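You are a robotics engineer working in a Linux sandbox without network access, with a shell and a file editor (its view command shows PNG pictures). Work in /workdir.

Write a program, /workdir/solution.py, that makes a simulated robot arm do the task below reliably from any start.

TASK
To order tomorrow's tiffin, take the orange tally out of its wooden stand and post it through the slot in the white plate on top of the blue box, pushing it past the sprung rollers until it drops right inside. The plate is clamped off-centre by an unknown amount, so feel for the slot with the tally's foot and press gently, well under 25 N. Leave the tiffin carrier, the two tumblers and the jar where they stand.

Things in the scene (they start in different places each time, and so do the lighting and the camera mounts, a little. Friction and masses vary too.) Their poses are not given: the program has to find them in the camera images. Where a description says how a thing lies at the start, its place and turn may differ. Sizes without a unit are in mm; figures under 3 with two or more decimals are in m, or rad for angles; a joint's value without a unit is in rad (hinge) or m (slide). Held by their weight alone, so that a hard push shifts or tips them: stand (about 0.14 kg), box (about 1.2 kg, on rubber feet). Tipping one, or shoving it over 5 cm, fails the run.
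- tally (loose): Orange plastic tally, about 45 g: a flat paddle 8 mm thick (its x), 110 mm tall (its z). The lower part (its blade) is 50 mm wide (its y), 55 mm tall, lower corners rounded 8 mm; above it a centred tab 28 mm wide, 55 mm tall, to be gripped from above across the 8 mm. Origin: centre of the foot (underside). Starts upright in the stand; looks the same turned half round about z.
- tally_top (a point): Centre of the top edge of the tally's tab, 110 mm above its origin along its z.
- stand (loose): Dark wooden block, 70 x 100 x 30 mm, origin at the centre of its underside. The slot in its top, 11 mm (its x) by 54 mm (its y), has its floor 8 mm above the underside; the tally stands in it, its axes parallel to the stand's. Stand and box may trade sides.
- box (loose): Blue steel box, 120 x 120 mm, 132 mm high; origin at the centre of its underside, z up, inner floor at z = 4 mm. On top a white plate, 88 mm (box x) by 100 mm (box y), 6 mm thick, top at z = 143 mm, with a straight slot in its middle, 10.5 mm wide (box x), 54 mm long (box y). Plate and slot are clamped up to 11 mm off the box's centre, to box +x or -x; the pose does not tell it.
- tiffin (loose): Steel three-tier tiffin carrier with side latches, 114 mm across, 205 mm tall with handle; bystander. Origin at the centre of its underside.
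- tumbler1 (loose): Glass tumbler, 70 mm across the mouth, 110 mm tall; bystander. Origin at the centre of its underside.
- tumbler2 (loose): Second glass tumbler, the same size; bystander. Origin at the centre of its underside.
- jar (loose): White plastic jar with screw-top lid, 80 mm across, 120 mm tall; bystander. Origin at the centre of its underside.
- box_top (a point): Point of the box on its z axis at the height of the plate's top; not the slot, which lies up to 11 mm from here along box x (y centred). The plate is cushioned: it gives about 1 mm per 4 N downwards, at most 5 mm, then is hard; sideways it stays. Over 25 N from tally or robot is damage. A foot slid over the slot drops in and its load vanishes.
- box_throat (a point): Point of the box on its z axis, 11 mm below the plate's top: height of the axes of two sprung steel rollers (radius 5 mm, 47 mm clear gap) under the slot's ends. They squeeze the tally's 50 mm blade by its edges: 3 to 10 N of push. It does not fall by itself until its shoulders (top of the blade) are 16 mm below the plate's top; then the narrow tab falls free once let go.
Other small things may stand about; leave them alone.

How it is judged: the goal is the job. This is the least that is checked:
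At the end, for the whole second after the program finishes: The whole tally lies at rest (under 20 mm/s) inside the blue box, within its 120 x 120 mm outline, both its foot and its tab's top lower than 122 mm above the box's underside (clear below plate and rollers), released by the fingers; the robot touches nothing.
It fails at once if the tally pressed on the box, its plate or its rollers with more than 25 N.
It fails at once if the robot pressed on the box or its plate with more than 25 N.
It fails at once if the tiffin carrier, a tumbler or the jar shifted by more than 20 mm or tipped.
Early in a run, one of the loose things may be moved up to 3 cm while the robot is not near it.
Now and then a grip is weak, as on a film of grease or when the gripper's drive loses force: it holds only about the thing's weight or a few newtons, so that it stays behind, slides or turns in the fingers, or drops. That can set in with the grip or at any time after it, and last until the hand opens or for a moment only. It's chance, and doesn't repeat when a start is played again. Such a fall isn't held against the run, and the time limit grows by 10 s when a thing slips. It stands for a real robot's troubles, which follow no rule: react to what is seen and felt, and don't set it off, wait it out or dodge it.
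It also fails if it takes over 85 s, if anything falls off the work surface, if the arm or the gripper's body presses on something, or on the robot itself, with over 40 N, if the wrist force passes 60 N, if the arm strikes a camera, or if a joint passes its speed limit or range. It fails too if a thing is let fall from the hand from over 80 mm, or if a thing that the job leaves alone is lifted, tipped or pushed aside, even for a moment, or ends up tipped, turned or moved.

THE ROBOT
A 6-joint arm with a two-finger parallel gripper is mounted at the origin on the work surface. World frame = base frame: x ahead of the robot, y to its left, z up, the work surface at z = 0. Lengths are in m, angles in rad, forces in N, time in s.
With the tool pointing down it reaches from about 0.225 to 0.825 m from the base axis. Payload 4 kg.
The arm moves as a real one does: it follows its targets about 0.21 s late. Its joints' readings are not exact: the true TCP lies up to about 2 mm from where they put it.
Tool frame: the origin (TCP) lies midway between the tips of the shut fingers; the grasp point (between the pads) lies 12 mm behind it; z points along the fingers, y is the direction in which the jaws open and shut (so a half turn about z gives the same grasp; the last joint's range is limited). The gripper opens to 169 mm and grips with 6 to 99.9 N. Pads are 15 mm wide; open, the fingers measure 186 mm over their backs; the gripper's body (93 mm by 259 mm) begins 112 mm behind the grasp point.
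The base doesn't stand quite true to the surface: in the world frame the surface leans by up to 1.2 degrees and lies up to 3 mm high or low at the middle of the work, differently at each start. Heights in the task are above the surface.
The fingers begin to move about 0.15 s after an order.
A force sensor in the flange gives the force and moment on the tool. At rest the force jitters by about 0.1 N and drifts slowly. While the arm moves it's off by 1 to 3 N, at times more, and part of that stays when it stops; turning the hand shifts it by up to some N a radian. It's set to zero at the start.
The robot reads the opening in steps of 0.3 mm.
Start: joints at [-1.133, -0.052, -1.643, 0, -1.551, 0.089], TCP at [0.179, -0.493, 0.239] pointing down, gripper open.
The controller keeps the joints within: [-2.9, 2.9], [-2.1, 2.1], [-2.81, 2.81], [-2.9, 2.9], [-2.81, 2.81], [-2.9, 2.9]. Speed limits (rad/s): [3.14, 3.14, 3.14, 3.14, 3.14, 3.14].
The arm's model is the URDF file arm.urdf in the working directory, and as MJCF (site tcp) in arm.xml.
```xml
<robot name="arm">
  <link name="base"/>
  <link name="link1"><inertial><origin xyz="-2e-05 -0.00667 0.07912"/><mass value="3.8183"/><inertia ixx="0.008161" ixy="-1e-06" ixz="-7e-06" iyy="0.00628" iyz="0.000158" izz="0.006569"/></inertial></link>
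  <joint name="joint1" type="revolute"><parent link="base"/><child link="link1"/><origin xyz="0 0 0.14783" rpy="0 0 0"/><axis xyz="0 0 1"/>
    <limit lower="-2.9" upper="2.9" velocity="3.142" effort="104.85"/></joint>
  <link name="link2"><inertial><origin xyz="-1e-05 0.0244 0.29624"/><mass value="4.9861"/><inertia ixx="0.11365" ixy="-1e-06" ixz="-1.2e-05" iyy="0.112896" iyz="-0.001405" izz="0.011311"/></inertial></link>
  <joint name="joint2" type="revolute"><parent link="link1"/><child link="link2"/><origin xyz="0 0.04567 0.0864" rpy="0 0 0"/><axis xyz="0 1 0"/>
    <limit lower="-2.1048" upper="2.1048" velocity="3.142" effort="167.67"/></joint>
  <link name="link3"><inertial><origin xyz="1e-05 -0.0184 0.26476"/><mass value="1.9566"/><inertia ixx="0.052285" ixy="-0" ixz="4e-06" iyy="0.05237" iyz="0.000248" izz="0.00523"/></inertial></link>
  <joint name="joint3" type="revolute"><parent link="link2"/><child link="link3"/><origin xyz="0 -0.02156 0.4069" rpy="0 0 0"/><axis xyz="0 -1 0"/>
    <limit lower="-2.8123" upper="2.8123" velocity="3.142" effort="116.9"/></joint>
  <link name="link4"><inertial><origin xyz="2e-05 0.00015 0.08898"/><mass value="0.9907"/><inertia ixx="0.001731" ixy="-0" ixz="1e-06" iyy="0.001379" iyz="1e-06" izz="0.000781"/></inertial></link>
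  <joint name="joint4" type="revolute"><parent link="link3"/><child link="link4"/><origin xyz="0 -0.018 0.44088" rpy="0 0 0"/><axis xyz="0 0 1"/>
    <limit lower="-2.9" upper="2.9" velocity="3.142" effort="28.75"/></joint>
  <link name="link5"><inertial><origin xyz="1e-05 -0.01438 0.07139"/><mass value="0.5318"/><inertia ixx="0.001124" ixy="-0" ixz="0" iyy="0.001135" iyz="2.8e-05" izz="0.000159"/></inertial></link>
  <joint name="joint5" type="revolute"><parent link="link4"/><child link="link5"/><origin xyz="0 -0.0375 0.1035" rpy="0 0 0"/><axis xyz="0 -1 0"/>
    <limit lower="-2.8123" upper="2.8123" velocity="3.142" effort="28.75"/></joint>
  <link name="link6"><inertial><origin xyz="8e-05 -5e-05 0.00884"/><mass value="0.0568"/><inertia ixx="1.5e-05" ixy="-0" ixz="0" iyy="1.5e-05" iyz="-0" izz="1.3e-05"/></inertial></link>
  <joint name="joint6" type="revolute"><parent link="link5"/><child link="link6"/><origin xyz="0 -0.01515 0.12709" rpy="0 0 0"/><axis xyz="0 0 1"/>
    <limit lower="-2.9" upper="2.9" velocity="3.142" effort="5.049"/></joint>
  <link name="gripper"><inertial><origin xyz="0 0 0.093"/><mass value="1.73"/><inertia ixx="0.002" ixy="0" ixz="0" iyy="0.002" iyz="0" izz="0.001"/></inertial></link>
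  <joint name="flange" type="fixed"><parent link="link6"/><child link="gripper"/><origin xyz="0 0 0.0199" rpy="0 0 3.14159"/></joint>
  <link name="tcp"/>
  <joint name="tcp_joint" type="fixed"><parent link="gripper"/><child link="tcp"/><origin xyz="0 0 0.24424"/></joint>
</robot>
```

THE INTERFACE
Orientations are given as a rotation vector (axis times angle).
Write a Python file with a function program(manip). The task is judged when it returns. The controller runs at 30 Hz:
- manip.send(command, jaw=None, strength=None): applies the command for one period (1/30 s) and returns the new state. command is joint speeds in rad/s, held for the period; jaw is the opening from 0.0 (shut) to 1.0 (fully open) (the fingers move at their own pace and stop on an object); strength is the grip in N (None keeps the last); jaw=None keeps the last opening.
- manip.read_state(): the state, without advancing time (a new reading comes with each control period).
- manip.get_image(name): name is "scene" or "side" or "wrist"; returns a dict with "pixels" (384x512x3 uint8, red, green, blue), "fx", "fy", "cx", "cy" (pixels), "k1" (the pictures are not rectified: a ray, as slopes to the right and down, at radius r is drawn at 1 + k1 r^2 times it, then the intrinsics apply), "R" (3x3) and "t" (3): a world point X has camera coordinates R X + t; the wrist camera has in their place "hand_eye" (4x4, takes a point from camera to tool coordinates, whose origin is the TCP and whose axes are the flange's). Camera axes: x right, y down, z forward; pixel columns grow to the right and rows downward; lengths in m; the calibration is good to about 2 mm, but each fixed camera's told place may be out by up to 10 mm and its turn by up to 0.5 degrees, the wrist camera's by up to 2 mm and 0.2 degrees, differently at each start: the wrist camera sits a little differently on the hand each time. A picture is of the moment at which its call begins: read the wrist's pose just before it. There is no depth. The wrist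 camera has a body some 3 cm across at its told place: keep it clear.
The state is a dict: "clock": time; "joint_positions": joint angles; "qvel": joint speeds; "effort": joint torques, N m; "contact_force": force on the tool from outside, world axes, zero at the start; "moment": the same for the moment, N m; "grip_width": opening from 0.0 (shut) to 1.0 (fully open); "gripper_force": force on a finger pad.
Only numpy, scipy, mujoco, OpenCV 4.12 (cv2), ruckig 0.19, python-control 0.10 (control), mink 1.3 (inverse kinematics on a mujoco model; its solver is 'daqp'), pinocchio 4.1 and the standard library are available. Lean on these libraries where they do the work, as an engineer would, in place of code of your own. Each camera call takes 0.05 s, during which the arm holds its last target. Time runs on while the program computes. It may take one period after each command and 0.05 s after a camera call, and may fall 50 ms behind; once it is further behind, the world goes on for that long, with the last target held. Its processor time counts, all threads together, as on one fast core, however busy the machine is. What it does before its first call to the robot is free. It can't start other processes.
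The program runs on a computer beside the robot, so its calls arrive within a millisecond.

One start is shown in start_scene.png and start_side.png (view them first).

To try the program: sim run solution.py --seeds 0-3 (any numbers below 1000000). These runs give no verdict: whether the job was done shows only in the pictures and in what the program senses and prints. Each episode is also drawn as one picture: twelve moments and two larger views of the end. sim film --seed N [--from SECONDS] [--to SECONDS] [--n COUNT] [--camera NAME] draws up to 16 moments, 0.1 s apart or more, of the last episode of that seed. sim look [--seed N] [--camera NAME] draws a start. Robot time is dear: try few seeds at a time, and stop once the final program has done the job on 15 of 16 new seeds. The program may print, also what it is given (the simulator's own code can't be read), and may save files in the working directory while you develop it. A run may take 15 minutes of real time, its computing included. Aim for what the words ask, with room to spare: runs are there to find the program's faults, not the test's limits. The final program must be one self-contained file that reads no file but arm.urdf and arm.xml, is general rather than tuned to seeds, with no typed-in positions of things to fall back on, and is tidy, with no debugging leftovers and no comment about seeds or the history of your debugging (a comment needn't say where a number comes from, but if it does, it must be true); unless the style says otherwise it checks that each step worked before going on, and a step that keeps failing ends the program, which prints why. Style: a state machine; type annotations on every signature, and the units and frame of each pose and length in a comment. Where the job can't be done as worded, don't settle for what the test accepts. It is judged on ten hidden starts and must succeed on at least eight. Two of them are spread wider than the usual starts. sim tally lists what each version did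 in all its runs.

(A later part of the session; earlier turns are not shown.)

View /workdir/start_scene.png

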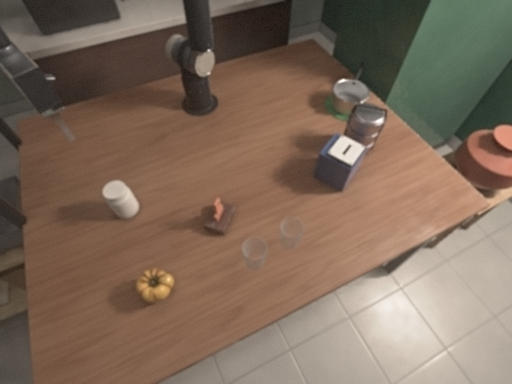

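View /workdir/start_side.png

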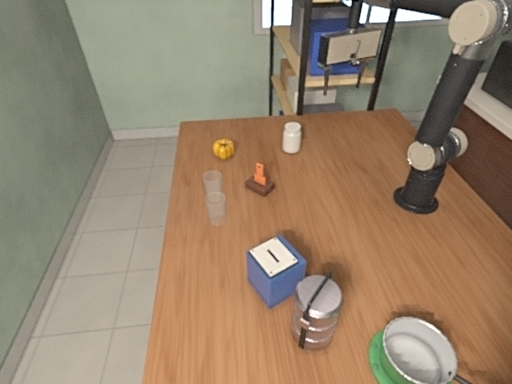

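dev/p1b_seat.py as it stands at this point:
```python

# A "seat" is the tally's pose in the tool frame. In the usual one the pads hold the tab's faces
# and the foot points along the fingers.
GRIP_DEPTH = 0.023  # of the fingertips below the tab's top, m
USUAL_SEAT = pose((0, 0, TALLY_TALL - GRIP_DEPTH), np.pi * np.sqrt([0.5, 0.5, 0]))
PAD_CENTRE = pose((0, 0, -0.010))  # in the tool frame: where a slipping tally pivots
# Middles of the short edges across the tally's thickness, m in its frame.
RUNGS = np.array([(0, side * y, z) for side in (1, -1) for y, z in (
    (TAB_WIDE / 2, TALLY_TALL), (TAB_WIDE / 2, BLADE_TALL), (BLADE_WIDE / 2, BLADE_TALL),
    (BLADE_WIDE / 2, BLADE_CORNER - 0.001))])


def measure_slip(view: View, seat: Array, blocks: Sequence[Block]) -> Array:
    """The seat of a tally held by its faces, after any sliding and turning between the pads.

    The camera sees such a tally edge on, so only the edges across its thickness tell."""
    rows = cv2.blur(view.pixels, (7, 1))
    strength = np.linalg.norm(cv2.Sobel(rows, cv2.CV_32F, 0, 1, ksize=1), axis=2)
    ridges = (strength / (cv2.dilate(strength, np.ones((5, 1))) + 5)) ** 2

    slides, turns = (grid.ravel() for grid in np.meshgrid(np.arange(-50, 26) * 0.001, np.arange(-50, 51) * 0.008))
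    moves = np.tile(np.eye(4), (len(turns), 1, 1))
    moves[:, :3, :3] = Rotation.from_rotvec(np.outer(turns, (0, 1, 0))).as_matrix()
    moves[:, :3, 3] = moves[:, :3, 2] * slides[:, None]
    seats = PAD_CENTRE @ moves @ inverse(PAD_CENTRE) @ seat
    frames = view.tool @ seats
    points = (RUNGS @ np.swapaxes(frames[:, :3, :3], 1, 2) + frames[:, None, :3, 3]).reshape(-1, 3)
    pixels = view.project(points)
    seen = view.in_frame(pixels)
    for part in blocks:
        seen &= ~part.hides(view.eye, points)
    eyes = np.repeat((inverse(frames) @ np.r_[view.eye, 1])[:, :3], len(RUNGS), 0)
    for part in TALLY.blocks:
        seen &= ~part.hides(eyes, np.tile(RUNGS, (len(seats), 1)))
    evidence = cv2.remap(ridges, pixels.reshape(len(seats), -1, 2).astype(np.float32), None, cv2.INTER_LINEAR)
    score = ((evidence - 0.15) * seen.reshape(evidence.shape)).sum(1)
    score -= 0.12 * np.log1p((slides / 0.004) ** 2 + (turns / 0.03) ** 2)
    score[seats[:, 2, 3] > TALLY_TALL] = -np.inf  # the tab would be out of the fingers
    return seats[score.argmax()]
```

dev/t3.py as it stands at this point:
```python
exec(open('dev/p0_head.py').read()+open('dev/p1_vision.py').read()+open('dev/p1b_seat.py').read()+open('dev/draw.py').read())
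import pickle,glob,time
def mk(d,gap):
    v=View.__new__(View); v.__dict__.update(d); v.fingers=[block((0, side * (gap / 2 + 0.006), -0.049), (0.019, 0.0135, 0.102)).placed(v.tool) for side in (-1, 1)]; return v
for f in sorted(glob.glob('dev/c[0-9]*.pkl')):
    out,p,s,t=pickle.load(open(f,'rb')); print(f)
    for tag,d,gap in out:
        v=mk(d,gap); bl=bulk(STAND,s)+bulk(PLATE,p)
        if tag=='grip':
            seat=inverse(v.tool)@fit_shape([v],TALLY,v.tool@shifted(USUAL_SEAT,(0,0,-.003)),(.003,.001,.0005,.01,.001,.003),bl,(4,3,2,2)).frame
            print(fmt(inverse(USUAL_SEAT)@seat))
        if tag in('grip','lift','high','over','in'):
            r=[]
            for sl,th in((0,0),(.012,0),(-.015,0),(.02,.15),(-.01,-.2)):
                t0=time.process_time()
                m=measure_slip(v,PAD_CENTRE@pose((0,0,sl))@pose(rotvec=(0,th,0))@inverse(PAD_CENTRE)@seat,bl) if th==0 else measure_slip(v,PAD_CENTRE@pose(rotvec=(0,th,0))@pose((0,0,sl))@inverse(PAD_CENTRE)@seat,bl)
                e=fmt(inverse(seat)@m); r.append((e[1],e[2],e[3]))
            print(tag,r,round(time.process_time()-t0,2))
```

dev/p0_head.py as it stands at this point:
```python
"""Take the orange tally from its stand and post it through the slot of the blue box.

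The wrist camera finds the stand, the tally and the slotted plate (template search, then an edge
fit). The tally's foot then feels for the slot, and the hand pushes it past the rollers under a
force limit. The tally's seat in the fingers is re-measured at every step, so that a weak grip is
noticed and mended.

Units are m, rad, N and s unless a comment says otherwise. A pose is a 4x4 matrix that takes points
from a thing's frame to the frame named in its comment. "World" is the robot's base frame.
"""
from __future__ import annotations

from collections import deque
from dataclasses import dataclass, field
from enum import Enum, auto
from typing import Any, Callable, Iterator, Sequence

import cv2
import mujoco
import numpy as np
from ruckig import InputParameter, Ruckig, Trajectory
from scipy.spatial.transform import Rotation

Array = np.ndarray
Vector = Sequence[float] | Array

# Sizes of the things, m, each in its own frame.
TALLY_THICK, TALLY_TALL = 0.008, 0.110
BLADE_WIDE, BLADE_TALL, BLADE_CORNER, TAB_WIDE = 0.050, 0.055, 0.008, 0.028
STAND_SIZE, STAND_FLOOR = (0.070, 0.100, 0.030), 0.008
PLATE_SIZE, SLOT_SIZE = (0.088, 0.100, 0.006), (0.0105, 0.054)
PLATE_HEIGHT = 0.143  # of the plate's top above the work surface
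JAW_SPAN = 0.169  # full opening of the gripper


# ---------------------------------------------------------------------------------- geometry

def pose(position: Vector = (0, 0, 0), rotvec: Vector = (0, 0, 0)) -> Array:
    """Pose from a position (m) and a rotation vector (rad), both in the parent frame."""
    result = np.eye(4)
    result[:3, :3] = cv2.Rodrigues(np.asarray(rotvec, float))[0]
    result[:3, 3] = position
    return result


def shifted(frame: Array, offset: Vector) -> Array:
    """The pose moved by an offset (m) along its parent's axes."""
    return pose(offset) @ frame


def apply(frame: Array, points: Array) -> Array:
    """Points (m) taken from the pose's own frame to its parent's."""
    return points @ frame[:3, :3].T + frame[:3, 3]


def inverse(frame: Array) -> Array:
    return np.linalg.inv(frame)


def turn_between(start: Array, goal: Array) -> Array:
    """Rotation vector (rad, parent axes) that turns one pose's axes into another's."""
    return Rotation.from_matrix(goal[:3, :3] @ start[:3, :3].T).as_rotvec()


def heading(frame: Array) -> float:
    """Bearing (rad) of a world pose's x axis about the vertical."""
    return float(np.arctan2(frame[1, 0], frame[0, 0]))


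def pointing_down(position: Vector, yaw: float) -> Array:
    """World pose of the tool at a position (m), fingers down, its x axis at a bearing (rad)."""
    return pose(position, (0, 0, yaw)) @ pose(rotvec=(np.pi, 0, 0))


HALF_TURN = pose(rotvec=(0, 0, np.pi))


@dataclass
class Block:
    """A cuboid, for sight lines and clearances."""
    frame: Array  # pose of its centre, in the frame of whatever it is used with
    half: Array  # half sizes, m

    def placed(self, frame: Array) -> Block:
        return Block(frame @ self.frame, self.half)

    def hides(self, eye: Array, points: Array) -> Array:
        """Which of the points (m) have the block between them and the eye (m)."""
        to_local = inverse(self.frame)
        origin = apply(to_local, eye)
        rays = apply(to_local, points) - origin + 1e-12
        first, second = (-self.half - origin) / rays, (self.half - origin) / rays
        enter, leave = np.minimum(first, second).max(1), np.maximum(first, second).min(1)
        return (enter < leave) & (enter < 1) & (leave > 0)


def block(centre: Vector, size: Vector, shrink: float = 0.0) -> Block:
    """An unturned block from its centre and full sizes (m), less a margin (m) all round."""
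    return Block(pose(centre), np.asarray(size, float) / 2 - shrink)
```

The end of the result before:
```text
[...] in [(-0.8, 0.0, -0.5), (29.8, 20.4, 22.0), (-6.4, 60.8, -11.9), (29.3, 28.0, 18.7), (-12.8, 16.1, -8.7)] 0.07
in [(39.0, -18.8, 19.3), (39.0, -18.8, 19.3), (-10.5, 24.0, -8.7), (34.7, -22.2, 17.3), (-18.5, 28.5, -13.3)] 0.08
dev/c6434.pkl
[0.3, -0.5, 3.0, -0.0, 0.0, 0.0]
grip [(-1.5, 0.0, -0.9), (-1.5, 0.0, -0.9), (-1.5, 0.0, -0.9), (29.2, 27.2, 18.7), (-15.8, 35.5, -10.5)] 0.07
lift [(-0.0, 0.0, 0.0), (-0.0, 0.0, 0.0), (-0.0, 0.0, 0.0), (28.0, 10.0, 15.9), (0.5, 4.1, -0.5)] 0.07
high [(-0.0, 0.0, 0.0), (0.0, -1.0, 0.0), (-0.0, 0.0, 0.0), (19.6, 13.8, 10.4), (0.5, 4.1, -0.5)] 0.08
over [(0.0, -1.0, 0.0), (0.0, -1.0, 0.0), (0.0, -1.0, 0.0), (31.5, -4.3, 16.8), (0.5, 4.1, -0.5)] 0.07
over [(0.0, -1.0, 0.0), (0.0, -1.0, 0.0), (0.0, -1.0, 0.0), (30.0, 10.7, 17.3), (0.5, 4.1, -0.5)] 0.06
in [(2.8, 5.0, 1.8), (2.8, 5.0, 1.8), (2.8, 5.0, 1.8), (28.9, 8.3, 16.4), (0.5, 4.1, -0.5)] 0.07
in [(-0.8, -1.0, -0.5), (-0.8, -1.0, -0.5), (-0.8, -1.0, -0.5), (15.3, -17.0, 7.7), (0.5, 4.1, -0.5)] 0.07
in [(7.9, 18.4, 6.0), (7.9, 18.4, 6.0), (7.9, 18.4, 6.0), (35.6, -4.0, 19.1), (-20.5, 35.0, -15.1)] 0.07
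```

```bash
cd /workdir; cat > dev/p1b_seat.py <<'E'

# A "seat" is the tally's pose in the tool frame. In the usual one the pads hold the tab's faces
# and the foot points along the fingers.
GRIP_DEPTH = 0.023  # of the fingertips below the tab's top, m
USUAL_SEAT = pose((0, 0, TALLY_TALL - GRIP_DEPTH), np.pi * np.sqrt([0.5, 0.5, 0]))
PAD_CENTRE = pose((0, 0, -0.010))  # in the tool frame: where a slipping tally pivots
# Middles of the short edges across the tally's thickness, m in its frame.
RUNGS = np.array([(0, TAB_WIDE / 2, TALLY_TALL), (0, TAB_WIDE / 2, BLADE_TALL), (0, BLADE_WIDE / 2, BLADE_TALL),
                  (0, BLADE_WIDE / 2, BLADE_CORNER - 0.001), (0, -TAB_WIDE / 2, TALLY_TALL)])


def edge_on_profile(view: View, seat: Array) -> tuple[Array, Array]:
    """For each picture row, along the line on which a held tally shows: how sharply the colour
    changes and how much it looks like the tally, both from 0 to 1."""
    ends = view.project(apply(view.tool @ seat, np.array([(0, BLADE_WIDE, 0), (0, -TAB_WIDE / 2, TALLY_TALL)])))
    rows = np.arange(view.pixels.shape[0], dtype=float)
    columns = np.polyval(np.polyfit(ends[:, 1], ends[:, 0], 1), rows)
    band = view.sample(np.dstack([columns[:, None] + np.arange(-12, 13), np.tile(rows[:, None], 25)]))
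    left, middle, right = band[:, :3].mean(1), band[:, 9:16], band[:, -3:].mean(1)
    change = np.linalg.norm(np.median(np.gradient(middle, axis=0), 1), axis=1)
    ridge = (change / (maximum_filter1d(change, 5) + 2)) ** 2
    colour = middle.mean(1)
    stands_out = np.clip((redness(colour) - np.maximum(redness(left), redness(right)) - 0.03) / 0.05, 0, 1)
    return ridge, np.maximum(view.orangeness(colour), stands_out * (colour[:, 0] > 60))


def measure_slip(view: View, seat: Array, blocks: Sequence[Block], most_turn: float) -> Array:
    """The seat of a tally held by its faces, after any sliding between the pads and any turning
    up to a limit (rad). The camera sees it edge on, so only its length and its rungs tell."""
    ridge, likeness = edge_on_profile(view, seat)
    steps = round(most_turn / 0.005)
    slides, turns = map(np.ravel, np.meshgrid(np.arange(-40, 26) * 0.001, np.arange(-steps, steps + 1) * 0.005))
    moves = np.tile(np.eye(4), (len(turns), 1, 1))
    moves[:, :3, :3] = Rotation.from_rotvec(np.outer(turns, (0, 1, 0))).as_matrix()
    moves[:, :3, 3] = moves[:, :3, 2] * slides[:, None]
    seats = PAD_CENTRE @ moves @ inverse(PAD_CENTRE) @ seat
    frames = view.tool @ seats
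    points = (RUNGS @ np.swapaxes(frames[:, :3, :3], 1, 2) + frames[:, None, :3, 3]).reshape(-1, 3)
    pixels = view.project(points)
    seen = view.in_frame(pixels)
    for part in blocks:
        seen &= ~part.hides(view.eye, points)
    eyes = np.repeat((inverse(frames) @ np.r_[view.eye, 1])[:, :3], len(RUNGS), 0)
    for part in TALLY.blocks:
        seen &= ~part.hides(eyes, np.tile(RUNGS, (len(seats), 1)))
    rows, seen, scale = pixels[:, 1].reshape(len(seats), -1), seen.reshape(len(seats), -1), np.arange(len(ridge))
    score = ((np.interp(rows, scale, ridge) - 0.2) * seen).sum(1)
    running = np.cumsum(likeness - 0.4)
    score -= 0.2 * np.interp(rows.min(1) - 0.5, scale, running)
    score -= 0.15 * np.log1p((slides / 0.004) ** 2 + (turns / 0.03) ** 2)
    score[seats[:, 2, 3] > TALLY_TALL] = -np.inf  # the tab would be out of the fingers
    return seats[score.argmax()]

E
sed -i 's/^from scipy.spatial.transform/from scipy.ndimage import maximum_filter1d\nfrom scipy.spatial.transform/' dev/p0_head.py
python3 - <<'E'
s=open('dev/t3.py').read()
a=s.index("                m=measure_slip"); b=s.index("                e=fmt")
s=s[:a]+"                m=measure_slip(v,PAD_CENTRE@pose((0,0,sl))@pose(rotvec=(0,th,0))@inverse(PAD_CENTRE)@seat,bl,0.05 if tag=='in' else 0.3) if tag!='in' or th==0 else seat\n"+s[b:]
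s=s.replace("shifted(USUAL_SEAT,(0,0,-.003))","shifted(USUAL_SEAT,(0,0,-.004))").replace("(.02,.15),(-.01,-.2)","(-.01,.15),(-.01,-.2)")
open('dev/t3.py','w').write(s)
E
OMP_NUM_THREADS=1 python3 dev/t3.py
```

```text
dev/c4719.pkl
[1.2, 0.1, 4.0, -0.6, 0.0, 0.0]
grip [(1.6, 9.0, 1.1), (2.3, -13.0, 1.1), (2.3, 13.1, 1.7), (3.3, 23.8, 0.0), (1.9, 8.9, 2.6)] 0.05
lift [(-0.9, -1.0, -0.6), (-0.9, -1.0, -0.6), (1.8, 16.0, 1.4), (5.8, 29.9, 1.4), (-0.7, -1.0, -0.6)] 0.05
high [(-0.5, -0.0, -0.3), (-0.5, -0.0, -0.3), (-0.5, -0.0, -0.3), (6.3, 49.4, -0.9), (-0.5, -0.0, -0.3)] 0.05
over [(-0.9, -1.0, -0.6), (-0.9, -1.0, -0.6), (-0.9, -1.0, -0.6), (-1.0, -4.0, -0.3), (-0.5, -0.0, -0.3)] 0.05
over [(-0.9, -1.0, -0.6), (-0.9, -1.0, -0.6), (-0.9, -1.0, -0.6), (-0.3, 1.0, -0.3), (-0.5, -0.0, -0.3)] 0.06
in [(-0.5, -0.0, -0.3), (-0.5, -0.0, -0.3), (-0.5, -0.0, -0.3), (0.0, 0.0, -0.0), (0.0, 0.0, -0.0)] 0.0
in [(-0.5, -0.0, -0.3), (-4.0, -10.0, -2.3), (-0.5, -0.0, -0.3), (0.0, 0.0, -0.0), (0.0, 0.0, -0.0)] 0.0
in [(-3.6, 27.0, -2.9), (-3.6, 27.0, -2.9), (-0.6, 53.0, -0.0), (0.0, 0.0, -0.0), (0.0, 0.0, -0.0)] 0.0
dev/c6011.pkl
[0.8, -0.0, 4.0, 0.6, 0.0, 0.0]
grip [(0.9, -0.0, 0.6), (0.9, -0.0, 0.6), (0.9, -0.0, 0.6), (0.3, -1.0, 0.3), (0.9, -0.0, 0.6)] 0.05
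lift [(0.0, 0.0, 0.0), (0.0, 0.0, 0.0), (0.0, 0.0, 0.0), (0.3, -1.0, 0.3), (-0.0, -0.0, 0.0)] 0.05
high [(0.0, 2.0, 0.0), (0.0, 2.0, 0.0), (0.0, 2.0, 0.0), (0.4, 4.9, -0.3), (-0.2, 1.0, 0.0)] 0.05
over [(-0.5, 0.0, -0.3), (0.0, 2.0, 0.0), (-0.5, 0.0, -0.3), (-0.3, 1.0, -0.3), (-0.5, 0.0, -0.3)] 0.05
over [(-0.5, 0.0, -0.3), (-0.5, 0.0, -0.3), (-0.5, 0.0, -0.3), (-0.3, 1.0, -0.3), (-0.5, 0.0, -0.3)] 0.05
in [(0.9, 1.0, 0.6), (1.8, 5.0, 1.1), (3.3, 13.0, 2.3), (0.0, 0.0, 0.0), (0.0, 0.0, 0.0)] 0.0
in [(-0.9, 0.0, -0.6), (-4.7, -9.8, -2.6), (3.1, 32.0, 2.6), (0.0, 0.0, 0.0), (0.0, 0.0, 0.0)] 0.0
in [(-0.6, 32.0, -0.9), (-3.1, 26.1, -2.9), (-0.6, 32.0, -0.9), (0.0, 0.0, 0.0), (0.0, 0.0, 0.0)] 0.0
dev/c6434.pkl
[0.3, -0.4, 4.0, -0.1, 0.0, 0.0]
grip [(-0.5, 0.0, -0.3), (-0.5, 0.0, -0.3), (-0.9, 0.0, -0.6), (5.4, 27.8, 1.1), (-0.9, 0.0, -0.6)] 0.05
lift [(0.0, 0.0, 0.0), (0.0, 0.0, 0.0), (0.0, 0.0, 0.0), (-0.1, -1.0, 0.0), (0.0, -0.0, 0.0)] 0.05
high [(0.0, 0.0, 0.0), (0.0, -1.0, 0.0), (0.0, 0.0, 0.0), (-0.3, -2.0, 0.0), (0.0, -0.0, 0.0)] 0.05
over [(0.0, -1.0, 0.0), (0.0, -1.0, 0.0), (0.0, -1.0, 0.0), (-0.3, -2.0, 0.0), (0.0, -0.0, 0.0)] 0.05
over [(0.0, -1.0, 0.0), (0.0, -1.0, 0.0), (0.0, -1.0, 0.0), (-0.3, -2.0, 0.0), (0.0, -0.0, 0.0)] 0.06
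in [(2.6, 5.0, 1.7), (2.6, 5.0, 1.7), (2.6, 5.0, 1.7), (0.0, 0.0, 0.0), (0.0, 0.0, 0.0)] 0.0
in [(-0.9, 0.0, -0.6), (-0.9, 0.0, -0.6), (-0.9, 0.0, -0.6), (0.0, 0.0, 0.0), (0.0, 0.0, 0.0)] 0.0
in [(-4.1, 3.1, -2.6), (-3.1, 24.1, -2.6), (-0.5, 54.0, -0.6), (0.0, 0.0, 0.0), (0.0, 0.0, 0.0)] 0.0
```

```bash
cd /workdir; python3 - <<'E'
s=open('dev/p1b_seat.py').read()
s=s.replace('''def measure_slip(view: View, seat: Array, blocks: Sequence[Block], most_turn: float) -> Array:
    """The seat of a tally held by its faces, after any sliding between the pads and any turning
    up to a limit (rad). The camera sees it edge on, so only its length and its rungs tell."""''',
'''def measure_slip(view: View, seat: Array, blocks: Sequence[Block], slide_range: tuple[float, float],
                 most_turn: float) -> Array:
    """The seat of a tally held by its faces, after sliding within a range (m, out of the fingers
    is positive) and turning up to a limit (rad). The camera sees it edge on, so only its length
    and its rungs tell."""''')
s=s.replace("slides, turns = map(np.ravel, np.meshgrid(np.arange(-40, 26) * 0.001, np.arange(-steps, steps + 1) * 0.005))",
"slides, turns = map(np.ravel, np.meshgrid(np.arange(*slide_range, 0.001), np.arange(-steps, steps + 1) * 0.005))")
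open('dev/p1b_seat.py','w').write(s)
E
cat > dev/p3_task.py <<'E'

# -------------------------------------------------------------------------------------- task

CLEAR_HEIGHT = 0.22  # world z above everything that stands on the surface, m
# World (x, y) of the tool for the overhead pictures that sweep the arm's working area, m.
SURVEY_SPOTS = ((0.52, -0.17), (0.52, 0.17), (0.64, 0.30), (0.64, 0.0), (0.64, -0.30),
                (0.38, -0.28), (0.38, 0.0), (0.38, 0.28))
SURVEY_HEIGHT = 0.42  # world z of the tool, m
GRIP, LIGHT_GRIP = 60.0, 20.0  # N
# Depths of the tally's foot below the plate's top, m.
HOVER_DEPTH = -0.008
ENTERED_DEPTH = 0.009  # surely in the slot, not yet on the rollers
PINCHED_DEPTH = 0.030  # the rollers hold the blade
THROUGH_DEPTH = 0.076  # the shoulders are past the rollers
FINGER_CLEARANCE = 0.008  # least height of the fingertips above the plate, m
TOUCH_FORCE, FEEL_FORCE, WALL_FORCE, MOST_FORCE = 2.5, 3.5, 6.0, 15.0  # N
TIME_LIMIT = 85.0


class Step(Enum):
    SURVEY = auto()
    INSPECT_BOX = auto()
    PICK = auto()
    CARRY = auto()
    ALIGN = auto()
    FEEL = auto()
    PUSH = auto()
    RELEASE = auto()
    VERIFY = auto()
    LOCATE = auto()
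    DONE = auto()


class Task:
    """The state machine. Each step checks its own result and returns the step to take next."""
    MOST_VISITS = 6

    def __init__(self, arm: Arm) -> None:
        self.arm = arm
        self.plate, self.stand = np.eye(4), np.eye(4)  # world poses
        self.in_slot = False  # whether the tally to be picked stands in the plate's slot
        self.seat = USUAL_SEAT  # the held tally's pose in the tool frame

    def run(self) -> None:
        handlers = {Step.SURVEY: self.survey, Step.INSPECT_BOX: self.inspect_box, Step.PICK: self.pick,
                    Step.CARRY: self.carry, Step.ALIGN: self.align, Step.FEEL: self.feel, Step.PUSH: self.push,
                    Step.RELEASE: self.release, Step.VERIFY: self.verify, Step.LOCATE: self.locate}
        visits: Counter[Step] = Counter()
        step = Step.SURVEY
        while step is not Step.DONE:
            visits[step] += 1
            if visits[step] > self.MOST_VISITS:
                raise Failure(f"step {step.name} keeps failing")
            self.say(step.name)
            step = handlers[step]()

    def say(self, text: str) -> None:
        print(f"{self.arm.state['clock']:5.1f} s  {text}")

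    # ---- helpers

    @property
    def scenery(self) -> list[Block]:
        return bulk(STAND, self.stand) + bulk(PLATE, self.plate)

    @property
    def held(self) -> Array:
        """World pose of the held tally."""
        return self.arm.tool @ self.seat

    @property
    def depth(self) -> float:
        """Of the held tally's foot below the plate's top, m."""
        return -float((inverse(self.plate) @ self.held)[2, 3])

    @property
    def holding(self) -> bool:
        return self.arm.gap > TALLY_THICK / 2

    def easier(self, tools: Sequence[Array]) -> Array:
        """Of some world poses of the tool, the one reached with the least joint travel."""
        options = [(np.abs(joints - self.arm.wanted).sum() + 10 * max(abs(joints[5]) - 2.6, 0), index)
                   for index, tool in enumerate(tools) if (joints := self.arm.posture(tool)) is not None]
        if not options:
            raise Failure("the place is out of the arm's reach")
        return tools[min(options)[1]]

    def over(self, socket: Array, height: float) -> Array:
        """World pose of the tool at a world height (m), jaws across the slot of the stand or plate."""
        return self.easier([pointing_down((*socket[:2, 3], height), heading(socket) + side * np.pi / 2)
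                            for side in (1, -1)])

    def presenting(self, depth: float) -> Array:
        """World pose of the tool that puts the held tally's foot at a depth (m) in the slot."""
        return self.easier([self.plate @ turn @ pose((0, 0, -depth)) @ inverse(self.seat)
                            for turn in (np.eye(4), HALF_TURN)])

    def rise(self, height: float) -> None:
        """Lift the tool straight up to a world height (m), if it is lower."""
        self.arm.glide(shifted(self.arm.aim, (0, 0, max(height - self.arm.aim[2, 3], 0))), 0.2)

    def overhead_views(self) -> Iterator[View]:
        self.rise(CLEAR_HEIGHT)
        self.arm.opening = JAW_SPAN
        for x, y in SURVEY_SPOTS:
            self.arm.swing(pointing_down((x, y, SURVEY_HEIGHT), 0.0))
            yield self.arm.look()

    def lost(self) -> Step:
        self.say("the tally is out of the fingers")
        return Step.LOCATE

    # ---- steps

    def survey(self) -> Step:
        """Find the box and the stand from high above."""
        plate, stand = None, None
        for view in self.overhead_views():
            plate, stand = plate or find_plate(view), stand or find_stand(view)
            if plate and stand:
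                self.plate, self.stand = plate.frame, stand.frame
                return Step.INSPECT_BOX
        raise Failure(f"cannot see the {'stand with the tally' if plate else 'box'}")

    def inspect_box(self) -> Step:
        """Measure the slot from close by, while the hand is empty."""
        self.arm.opening = 0.06
        self.arm.swing(self.over(self.plate, CLEAR_HEIGHT + 0.01))
        plate = find_plate(self.arm.look(0.6))
        if plate is None:
            return Step.SURVEY
        self.plate = plate.frame
        return Step.PICK

    def pick(self) -> Step:
        """Grip the tab of the tally standing in the stand or the slot, and try the grip."""
        arm = self.arm
        arm.opening = 0.06
        self.rise(CLEAR_HEIGHT)
        arm.swing(self.over(self.stand, CLEAR_HEIGHT))
        views = [arm.look(0.6)]
        stand = find_stand(views[0])
        if stand is None:
            return Step.SURVEY
        arm.glide(self.over(stand.frame, stand.frame[2, 3] + 0.15) @ pose((0, 0.025, 0)))
        views.append(arm.look(0.6))
        self.stand = fit_shape(views, STAND, stand.frame, UPRIGHT_SPREAD, reaches=(4, 3, 2)).frame
        tally = find_standing(views, self.stand, self.scenery)
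        if tally is None:
            return Step.SURVEY

        upright = pose(tally.frame[:3, 3], (0, 0, heading(self.stand)))
        grasp = self.over(upright, upright[2, 3] + USUAL_SEAT[2, 3])
        arm.glide(shifted(grasp, (0, 0, GRIP_DEPTH + 0.015)))
        arm.wait(0.2)
        if not arm.glide(grasp, 0.06, limit=8.0):
            self.say("the fingers met something on the way down")
            return Step.PICK
        arm.wait(0.3)
        arm.jaws(0.0, GRIP, free=False)
        if abs(arm.gap - TALLY_THICK) > 0.003:
            self.say("the fingers did not close on the tab")
            arm.jaws(0.06, LIGHT_GRIP)
            return Step.PICK
        view = arm.look(0.0, free=False)
        gripped = fit_shape([view], TALLY, view.tool @ USUAL_SEAT, (0.003, 0.001, 0.0005, 0.01, 0.002, 0.003),
                            self.scenery, (4, 3, 2, 2))
        self.seat = inverse(view.tool) @ gripped.frame

        arm.glide(shifted(grasp, (0, 0, 0.014)), 0.05)
        slide = (measure_slip(arm.look(0.35), self.seat, self.scenery, (-0.003, 0.02), 0.03) - self.seat)[2, 3]
        if slide > 0.006 or not self.holding:
            self.say(f"weak grip: the tally stayed {slide * 1000:.0f} mm behind")
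            arm.glide(grasp, 0.05, limit=8.0)
            arm.jaws(0.06, LIGHT_GRIP)
            return Step.PICK
        return Step.CARRY

    def carry(self) -> Step:
        """Bring the tally over the box."""
        self.rise(CLEAR_HEIGHT + self.seat[2, 3])
        if self.holding:
            self.arm.swing(self.presenting(PLATE_HEIGHT - CLEAR_HEIGHT), 0.7)
        return Step.ALIGN if self.holding else self.lost()

    def align(self) -> Step:
        """Measure the plate and the tally in the same picture and hold the foot just over the slot."""
        arm = self.arm
        arm.glide(self.presenting(-0.035), 0.1)
        for attempt in range(4):
            view = arm.look(0.5)
            if not self.holding:
                return self.lost()
            seat = measure_slip(view, self.seat, (), (-0.02, 0.025), 0.3)
            if np.linalg.norm((seat - self.seat)[:3, 3]) > 0.0025:
                self.say(f"the foot has moved by {np.round((seat - self.seat)[:3, 3] * 1000)} mm in the tool frame")
                self.seat = seat
            hidden_by = bulk(TALLY, view.tool @ self.seat)
            fits = [fit_shape([view], PLATE, self.plate, (0.005, 0.005, 0.001, 0.003, 0.003, 0.03), hidden_by)]
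            if fits[0].support < 0.8:
                fits += filter(None, [find_plate(view, hidden_by)])
            plate = best_of(fits, 0.6)
            if plate is None:
                raise Failure("cannot see the plate under the tally")
            self.plate = plate.frame
            miss = np.abs((inverse(self.plate) @ self.held)[:2, 3])
            if attempt > 0 and miss[0] < 0.0006 and miss[1] < 0.0015:
                break
            arm.glide(self.presenting(HOVER_DEPTH), 0.06)
        else:
            arm.wait(0.5)
        arm.tare()
        return Step.FEEL

    def press(self, depth: float, speed: float, limit: float) -> bool:
        """Lower the foot to a depth (m) at up to a speed (m/s), giving way to sideways forces.
        Stops, and returns False, if the load reaches a limit (N) or the tally is lost."""
        arm, up = self.arm, self.plate[:3, 2]
        tool = arm.aim
        togo = depth + (inverse(self.plate) @ tool @ self.seat)[2, 3]
        rate = 0.0
        while togo > 1e-5:
            load = arm.force @ up
            sideways = arm.force - load * up
            if load > limit or np.linalg.norm(sideways) > MOST_FORCE or not self.holding:
                arm.glide(shifted(tool, up * 0.17 * rate), 0.05, free=False)
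                return False
            rate = min(rate + 0.003, speed * np.clip(1.3 - load / 12, 0.25, 1), togo / PERIOD)
            give = 0.0004 * (sideways - sideways * min(1, 2.0 / (np.linalg.norm(sideways) + 1e-9)))
            tool = shifted(tool, (give - rate * up) * PERIOD)
            togo -= rate * PERIOD
            arm.track(tool, free=self.depth < -0.003)
        return True

    def slide_into_slot(self) -> bool:
        """Slide the lightly loaded foot to and fro across the slot until it drops in."""
        arm, across, up = self.arm, self.plate[:3, 0], self.plate[:3, 2]
        tool, offset, loaded, speed = arm.aim, 0.0, False, 0.004
        for goal in (0.0, 0.0035, -0.0035, 0.008, -0.008, 0.014, -0.014):
            for tick in range(round(abs(goal - offset) / speed / PERIOD) + 8):
                load = arm.force @ up
                loaded |= load > TOUCH_FORCE
                dropped = loaded and load < 1.0
                if dropped or self.depth > ENTERED_DEPTH or abs(arm.force @ across) > WALL_FORCE + load / 2:
                    return True
                if not self.holding:
                    return False
                step = np.clip(goal - offset, -speed * PERIOD, speed * PERIOD) * loaded
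                offset += step
                tool = shifted(tool, step * across + up * 0.0006 * (load - FEEL_FORCE) * PERIOD)
                arm.track(tool, free=False)
        return False

    def feel(self) -> Step:
        """Get the foot into the slot by touch."""
        for _ in range(3):
            if self.press(ENTERED_DEPTH, 0.009, TOUCH_FORCE) or self.depth > ENTERED_DEPTH - 0.002:
                return Step.PUSH
            if not self.holding:
                return self.lost()
            self.say("the foot is on the plate: feeling for the slot")
            if not self.slide_into_slot():
                break
            if self.press(ENTERED_DEPTH, 0.006, 8.0):
                return Step.PUSH
        return self.withdraw("the foot did not find the slot")

    def withdraw(self, why: str) -> Step:
        if not self.holding:
            return self.lost()
        self.say(why)
        self.arm.glide(shifted(self.arm.aim, self.plate[:3, 2] * (self.depth + 0.02)), 0.04, free=False)
        return Step.ALIGN

    def regrip(self, lift: float) -> None:
        """Take a fresh hold higher (m) on the tally, with the fingers close enough to keep it upright."""
        self.arm.jaws(TALLY_THICK + 0.007, LIGHT_GRIP, free=False)
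        self.arm.glide(shifted(self.arm.aim, self.plate[:3, 2] * lift), 0.06, free=False)
        self.arm.wait(0.35, free=False)
        self.arm.tare()
        self.arm.jaws(0.0, GRIP, free=False)

    def push(self) -> Step:
        """Push the blade past the rollers, checking part way that it goes down with the hand."""
        if self.depth < PINCHED_DEPTH:
            if not self.press(PINCHED_DEPTH, 0.014, MOST_FORCE):
                return self.withdraw("the tally is blocked")
            view = self.arm.look(0.35, free=False)
            slide = (self.seat - measure_slip(view, self.seat, self.scenery, (-0.032, 0.003), 0.04))[2, 3]
            if slide > 0.007:
                self.say(f"weak grip: the fingers slid {slide * 1000:.0f} mm down the tab")
                self.regrip(slide)
                return Step.FEEL if self.holding else self.lost()
        if not self.press(min(THROUGH_DEPTH, self.seat[2, 3] - FINGER_CLEARANCE), 0.022, MOST_FORCE):
            return self.withdraw("the tally is blocked")
        return Step.RELEASE

    def release(self) -> Step:
        """Let go, then close the fingers again to feel whether the tab has gone."""
        self.arm.wait(0.3, free=False)
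        self.arm.jaws(TALLY_THICK + 0.010, LIGHT_GRIP, free=False)
        self.arm.wait(0.4, free=False)
        self.arm.jaws(0.0, LIGHT_GRIP, free=False)
        if not self.holding:
            return Step.VERIFY
        self.say("the rollers still hold the tally")
        self.regrip(0.020)
        return Step.PUSH if self.holding else self.lost()

    def verify(self) -> Step:
        """Draw back and see that the slot is empty."""
        self.arm.opening = 0.06
        self.rise(CLEAR_HEIGHT + 0.01)
        view = self.arm.look(0.6)
        if orange_share(view, self.plate @ pose((0, 0, -0.06)), self.scenery) > 0.5:
            return Step.LOCATE
        return Step.DONE

    def locate(self) -> Step:
        raise Failure("lost")


def program(manip: Any) -> None:
    cv2.setNumThreads(1)
    try:
        Task(Arm(manip)).run()
        print("The tally is in the box.")
    except Failure as failure:
        print(f"Stopped: {failure}.")
E
cat >> dev/p1_vision.py <<'E'

def find_standing(views: Sequence[View], stand: Array, blocks: Sequence[Block]) -> Fit | None:
    """The tally in the stand (world pose), where it may lean to either side."""
    fits = [fit_shape(views, TALLY, stand @ pose((-0.011 * lean, 0, STAND_FLOOR), (0, lean, 0)),
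                      (0.001, 0.002, 0.0005, 0.01, 0.04, 0.03), blocks, (5, 4, 3, 2, 2))
            for lean in (-0.12, -0.06, 0.0, 0.06, 0.12)]
    return best_of([fit for fit in fits if orange_share(views[-1], fit.frame, blocks) > 0.4], 0.5)

E
sed -i 's/^from collections import deque/from collections import Counter, deque/' dev/p0_head.py
cat > dev/build.sh <<'E'
cd /workdir; cat dev/p0_head.py dev/p1_vision.py dev/p1b_seat.py $(ls dev/p1c*.py 2>/dev/null) dev/p2_arm.py dev/p3_task.py > solution.py
E
sh dev/build.sh; sim run solution.py --seeds 10-21
```

```text
seed 10: ran (36.93 s, 0.12 s of it while the program computed)
  peaks (forces smoothed over 0.04 s; joint_speed as a share of its limit): {'wrist_N': 9.56, 'joint_speed': 0.6}
  printed:
      0.0 s  SURVEY
      1.9 s  INSPECT_BOX
      3.7 s  PICK
     11.0 s  weak grip: the tally stayed 13 mm behind
     12.4 s  PICK
     19.5 s  CARRY
     22.5 s  ALIGN
     26.4 s  FEEL
     28.4 s  PUSH
     32.5 s  RELEASE
     34.2 s  VERIFY
    The tally is in the box.
seed 11: ran (29.52 s, 0.11 s of it while the program computed)
  peaks (forces smoothed over 0.04 s; joint_speed as a share of its limit): {'wrist_N': 3.71, 'joint_speed': 0.47}
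  printed:
      0.0 s  SURVEY
      3.5 s  INSPECT_BOX
      5.1 s  PICK
     12.7 s  CARRY
     16.3 s  ALIGN
     19.0 s  FEEL
     21.0 s  PUSH
     25.1 s  RELEASE
     26.8 s  VERIFY
     28.2 s  LOCATE
    Stopped: lost.
seed 12: ran (31.02 s, 0.12 s of it while the program computed)
  peaks (forces smoothed over 0.04 s; joint_speed as a share of its limit): {'wrist_N': 4.13, 'joint_speed': 0.41}
  printed:
      0.0 s  SURVEY
      1.9 s  INSPECT_BOX
      3.9 s  PICK
     10.8 s  CARRY
     13.3 s  ALIGN
     16.0 s  FEEL
     18.0 s  PUSH
     22.2 s  RELEASE
     23.8 s  the rollers still hold the tally
     25.6 s  PUSH
     26.6 s  RELEASE
     28.3 s  VERIFY
    The tally is in the box.
seed 13: ran (33.34 s, 0.23 s of it while the program computed)
  peaks (forces smoothed over 0.04 s; joint_speed as a share of its limit): {'wrist_N': 6.23, 'joint_speed': 0.61}
  printed:
      0.0 s  SURVEY
      1.9 s  INSPECT_BOX
      3.5 s  PICK
      6.6 s  SURVEY
      8.9 s  INSPECT_BOX
     10.5 s  PICK
     17.5 s  CARRY
     20.0 s  ALIGN
     21.3 s  the foot has moved by [ 7.  0. 20.] mm in the tool frame
     22.3 s  FEEL
     24.3 s  PUSH
     28.5 s  RELEASE
     30.1 s  the rollers still hold the tally
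     32.0 s  the tally is out of the fingers
     32.0 s  LOCATE
    Stopped: lost.
seed 14: ran (33.94 s, 0.11 s of it while the program computed)
  peaks (forces smoothed over 0.04 s; joint_speed as a share of its limit): {'wrist_N': 4.99, 'joint_speed': 0.62}
  printed:
      0.0 s  SURVEY
      1.9 s  INSPECT_BOX
      3.7 s  PICK
     10.9 s  CARRY
     13.7 s  ALIGN
     15.0 s  the foot has moved by [-2.  0. 16.] mm in the tool frame
     16.2 s  the foot has moved by [3. 0. 0.] mm in the tool frame
     17.0 s  the foot has moved by [ 4.  0. -7.] mm in the tool frame
     18.0 s  the foot has moved by [-7.  0.  6.] mm in the tool frame
     19.0 s  FEEL
     21.0 s  PUSH
     25.2 s  RELEASE
     26.8 s  the rollers still hold the tally
     28.6 s  PUSH
     29.6 s  RELEASE
     31.3 s  VERIFY
    The tally is in the box.
seed 15: ran (34.34 s, 0.21 s of it while the program computed)
  peaks (forces smoothed over 0.04 s; joint_speed as a share of its limit): {'wrist_N': 4.18, 'joint_speed': 0.47}
  printed:
      0.0 s  SURVEY
      1.9 s  INSPECT_BOX
      3.8 s  PICK
      7.1 s  SURVEY
      9.3 s  INSPECT_BOX
     11.2 s  PICK
     18.3 s  CARRY
     21.0 s  ALIGN
     22.3 s  the foot has moved by [ 1.  0. -3.] mm in the tool frame
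     23.8 s  FEEL
     25.7 s  PUSH
     29.9 s  RELEASE
     31.6 s  VERIFY
    The tally is in the box.
seed 16: ran (26.66 s, 0.12 s of it while the program computed)
  peaks (forces smoothed over 0.04 s; joint_speed as a share of its limit): {'wrist_N': 4.15, 'joint_speed': 0.62}
  printed:
      0.0 s  SURVEY
      1.9 s  INSPECT_BOX
      3.7 s  PICK
     10.8 s  CARRY
     13.5 s  ALIGN
     16.1 s  FEEL
     18.1 s  PUSH
     22.3 s  RELEASE
     24.0 s  VERIFY
    The tally is in the box.
seed 17: ran (37.63 s, 0.12 s of it while the program computed)
  peaks (forces smoothed over 0.04 s; joint_speed as a share of its limit): {'wrist_N': 4.28, 'joint_speed': 0.63}
  printed:
      0.0 s  SURVEY
      3.5 s  INSPECT_BOX
      5.3 s  PICK
     12.7 s  CARRY
     15.6 s  ALIGN
     16.9 s  the foot has moved by [-2.  0.  5.] mm in the tool frame
     18.2 s  FEEL
     20.2 s  PUSH
     24.4 s  RELEASE
     25.9 s  the rollers still hold the tally
     27.8 s  PUSH
     28.8 s  RELEASE
     30.4 s  the rollers still hold the tally
     32.2 s  PUSH
     33.3 s  RELEASE
     35.0 s  VERIFY
    The tally is in the box.
seed 18: ran (27.03 s, 0.1 s of it while the program computed)
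  peaks (forces smoothed over 0.04 s; joint_speed as a share of its limit): {'wrist_N': 4.26, 'joint_speed': 0.62}
  printed:
      0.0 s  SURVEY
      1.9 s  INSPECT_BOX
      3.6 s  PICK
     10.9 s  CARRY
     13.9 s  ALIGN
     16.5 s  FEEL
     18.5 s  PUSH
     22.6 s  RELEASE
     24.4 s  VERIFY
    The tally is in the box.
seed 19: ran (48.33 s, 0.23 s of it while the program computed)
  peaks (forces smoothed over 0.04 s; joint_speed as a share of its limit): {'wrist_N': 17.71, 'joint_speed': 0.63}
  printed:
      0.0 s  SURVEY
      1.9 s  INSPECT_BOX
      3.8 s  PICK
      7.0 s  SURVEY
      9.2 s  INSPECT_BOX
     11.1 s  PICK
     18.1 s  CARRY
     20.7 s  ALIGN
     22.0 s  the foot has moved by [ 17.   0. -17.] mm in the tool frame
     23.6 s  the foot has moved by [ 1.  0. -8.] mm in the tool frame
     24.7 s  the foot has moved by [3. 0. 2.] mm in the tool frame
     26.7 s  FEEL
     27.5 s  the foot is on the plate: feeling for the slot
     40.7 s  PUSH
     43.9 s  RELEASE
     45.6 s  VERIFY
    The tally is in the box.
seed 20: ran (26.69 s, 0.12 s of it while the program computed)
  peaks (forces smoothed over 0.04 s; joint_speed as a share of its limit): {'wrist_N': 3.9, 'joint_speed': 0.61}
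  printed:
      0.0 s  SURVEY
      1.9 s  INSPECT_BOX
      3.5 s  PICK
     10.6 s  CARRY
     13.6 s  ALIGN
     16.2 s  FEEL
     18.2 s  PUSH
     22.3 s  RELEASE
     24.0 s  VERIFY
    The tally is in the box.
seed 21: ran (28.53 s, 0.12 s of it while the program computed)
  peaks (forces smoothed over 0.04 s; joint_speed as a share of its limit): {'wrist_N': 3.74, 'joint_speed': 0.57}
  printed:
      0.0 s  SURVEY
      3.5 s  INSPECT_BOX
      5.1 s  PICK
     12.4 s  CARRY
     15.4 s  ALIGN
     18.0 s  FEEL
     20.0 s  PUSH
     24.1 s  RELEASE
     25.9 s  VERIFY
    The tally is in the box.
seed 10 drawn, picture: /workdir/pics/film_22_10.png
seed 11 drawn, picture: /workdir/pics/film_22_11.png
seed 12 drawn, picture: /workdir/pics/film_22_12.png
seed 13 drawn, picture: /workdir/pics/film_22_13.png
seed 14 drawn, picture: /workdir/pics/film_22_14.png
seed 15 drawn, picture: /workdir/pics/film_22_15.png
seed 16 drawn, picture: /workdir/pics/film_22_16.png
seed 17 drawn, picture: /workdir/pics/film_22_17.png
seed 18 drawn, picture: /workdir/pics/film_22_18.png
seed 19 drawn, picture: /workdir/pics/film_22_19.png
seed 20 drawn, picture: /workdir/pics/film_22_20.png
seed 21 drawn, picture: /workdir/pics/film_22_21.png
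12 run
```

```bash
cd /workdir; cat > dev/rec.py <<'E'

import pickle, inspect, os
_REC=[]; _LOG=[]; _TASK=[]
_look=Arm.look
def _l(self,*a,**k):
    v=_look(self,*a,**k); t=_TASK[0]; d=dict(v.__dict__); d['pixels']=v.pixels.astype(np.uint8); d['fingers']=None
    _REC.append(dict(tag=inspect.currentframe().f_back.f_code.co_name,t=self.state['clock'],view=d,gap=self.gap,seat=t.seat,plate=t.plate,stand=t.stand)); return v
Arm.look=_l
_tick=Arm.tick
def _t(self,*a,**k):
    _tick(self,*a,**k); s=self.state; _LOG.append(np.r_[s['clock'],s['joint_positions'],self.wanted,self.force,self.gap,s['gripper_force'],_TASK[0].depth])
Arm.tick=_t
def program(manip):
    cv2.setNumThreads(1)
    key=int(abs(manip.get_image('scene')['t'][0])*1e5)
    t=Task(Arm(manip)); _TASK.append(t)
    try:
        t.run(); print('The tally is in the box.')
    except Failure as f: print('Stopped:',f)
    finally:
        n=0
        while os.path.exists(f'/workdir/dev/rec/{key}_{n}.pkl'): n+=1
        pickle.dump((_REC,np.array(_LOG)),open(f'/workdir/dev/rec/{key}_{n}.pkl','wb')); print('rec',f'{key}_{n}')
E
mkdir -p dev/rec; cat >> dev/build.sh <<'E'
cat solution.py dev/rec.py > dev/run.py
E
cat > dev/lib.py <<'E'
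exec(open('/workdir/solution.py').read()+open('/workdir/dev/draw.py').read())
import pickle,glob,time
def mk(r):
    v=View.__new__(View); v.__dict__.update(r['view']); v.pixels=v.pixels.astype(np.float32); gap=r['gap']
    v.fingers=[block((0, side * (gap / 2 + 0.006), -0.049), (0.019, 0.0135, 0.102)).placed(v.tool) for side in (-1, 1)]; return v
def load(k): return pickle.load(open(f'/workdir/dev/rec/{k}.pkl','rb'))
def keys(): 
    import os
    return [os.path.basename(f)[:-4] for f in sorted(glob.glob('/workdir/dev/rec/*.pkl'),key=os.path.getmtime)]
def grid(ims,n):
    ims=ims+[np.zeros_like(ims[0])]*(-len(ims)%n); return np.vstack([np.hstack(ims[i:i+n]) for i in range(0,len(ims),n)])
def label(im,t): im=im.copy(); cv2.putText(im,t,(3,14),0,0.45,(0,255,255),1); return im
E
sh dev/build.sh; sim run dev/run.py --seeds 11,13,14,19 | grep -v -E "drawn|peaks|printed"
```

```text
seed 11: ran (29.65 s, 0.12 s of it while the program computed)
      0.1 s  SURVEY
      3.6 s  INSPECT_BOX
      5.1 s  PICK
     12.8 s  CARRY
     16.4 s  ALIGN
     19.1 s  FEEL
     21.1 s  PUSH
     25.2 s  RELEASE
     26.9 s  VERIFY
     28.3 s  LOCATE
    Stopped: lost
    rec 26764_0
seed 13: ran (23.07 s, 0.13 s of it while the program computed)
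      0.1 s  SURVEY
      1.9 s  INSPECT_BOX
      3.6 s  PICK
     10.6 s  CARRY
     13.1 s  ALIGN
     14.4 s  the foot has moved by [13. -0. -4.] mm in the tool frame
     15.8 s  FEEL
     17.8 s  PUSH
     19.7 s  weak grip: the fingers slid 24 mm down the tab
     21.8 s  the tally is out of the fingers
     21.8 s  LOCATE
    Stopped: lost
    rec 28749_0
seed 14: ran (31.59 s, 0.12 s of it while the program computed)
      0.1 s  SURVEY
      1.9 s  INSPECT_BOX
      3.8 s  PICK
     11.0 s  CARRY
     13.8 s  ALIGN
     15.1 s  the foot has moved by [-2.  0. 20.] mm in the tool frame
     16.1 s  FEEL
     18.1 s  PUSH
     22.3 s  RELEASE
     23.9 s  the rollers still hold the tally
     25.7 s  PUSH
     26.8 s  RELEASE
     28.4 s  the rollers still hold the tally
     30.3 s  the tally is out of the fingers
     30.3 s  LOCATE
    Stopped: lost
    rec 31845_0
seed 19: ran (35.23 s, 0.12 s of it while the program computed)
      0.1 s  SURVEY
      1.9 s  INSPECT_BOX
      3.8 s  PICK
     10.8 s  weak grip: the tally stayed 9 mm behind
     12.3 s  PICK
     19.4 s  CARRY
     21.9 s  ALIGN
     23.2 s  the foot has moved by [ 1.  0. -3.] mm in the tool frame
     24.6 s  FEEL
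     26.6 s  PUSH
     30.8 s  RELEASE
     32.5 s  VERIFY
    The tally is in the box.
    rec 29309_0
4 run
```

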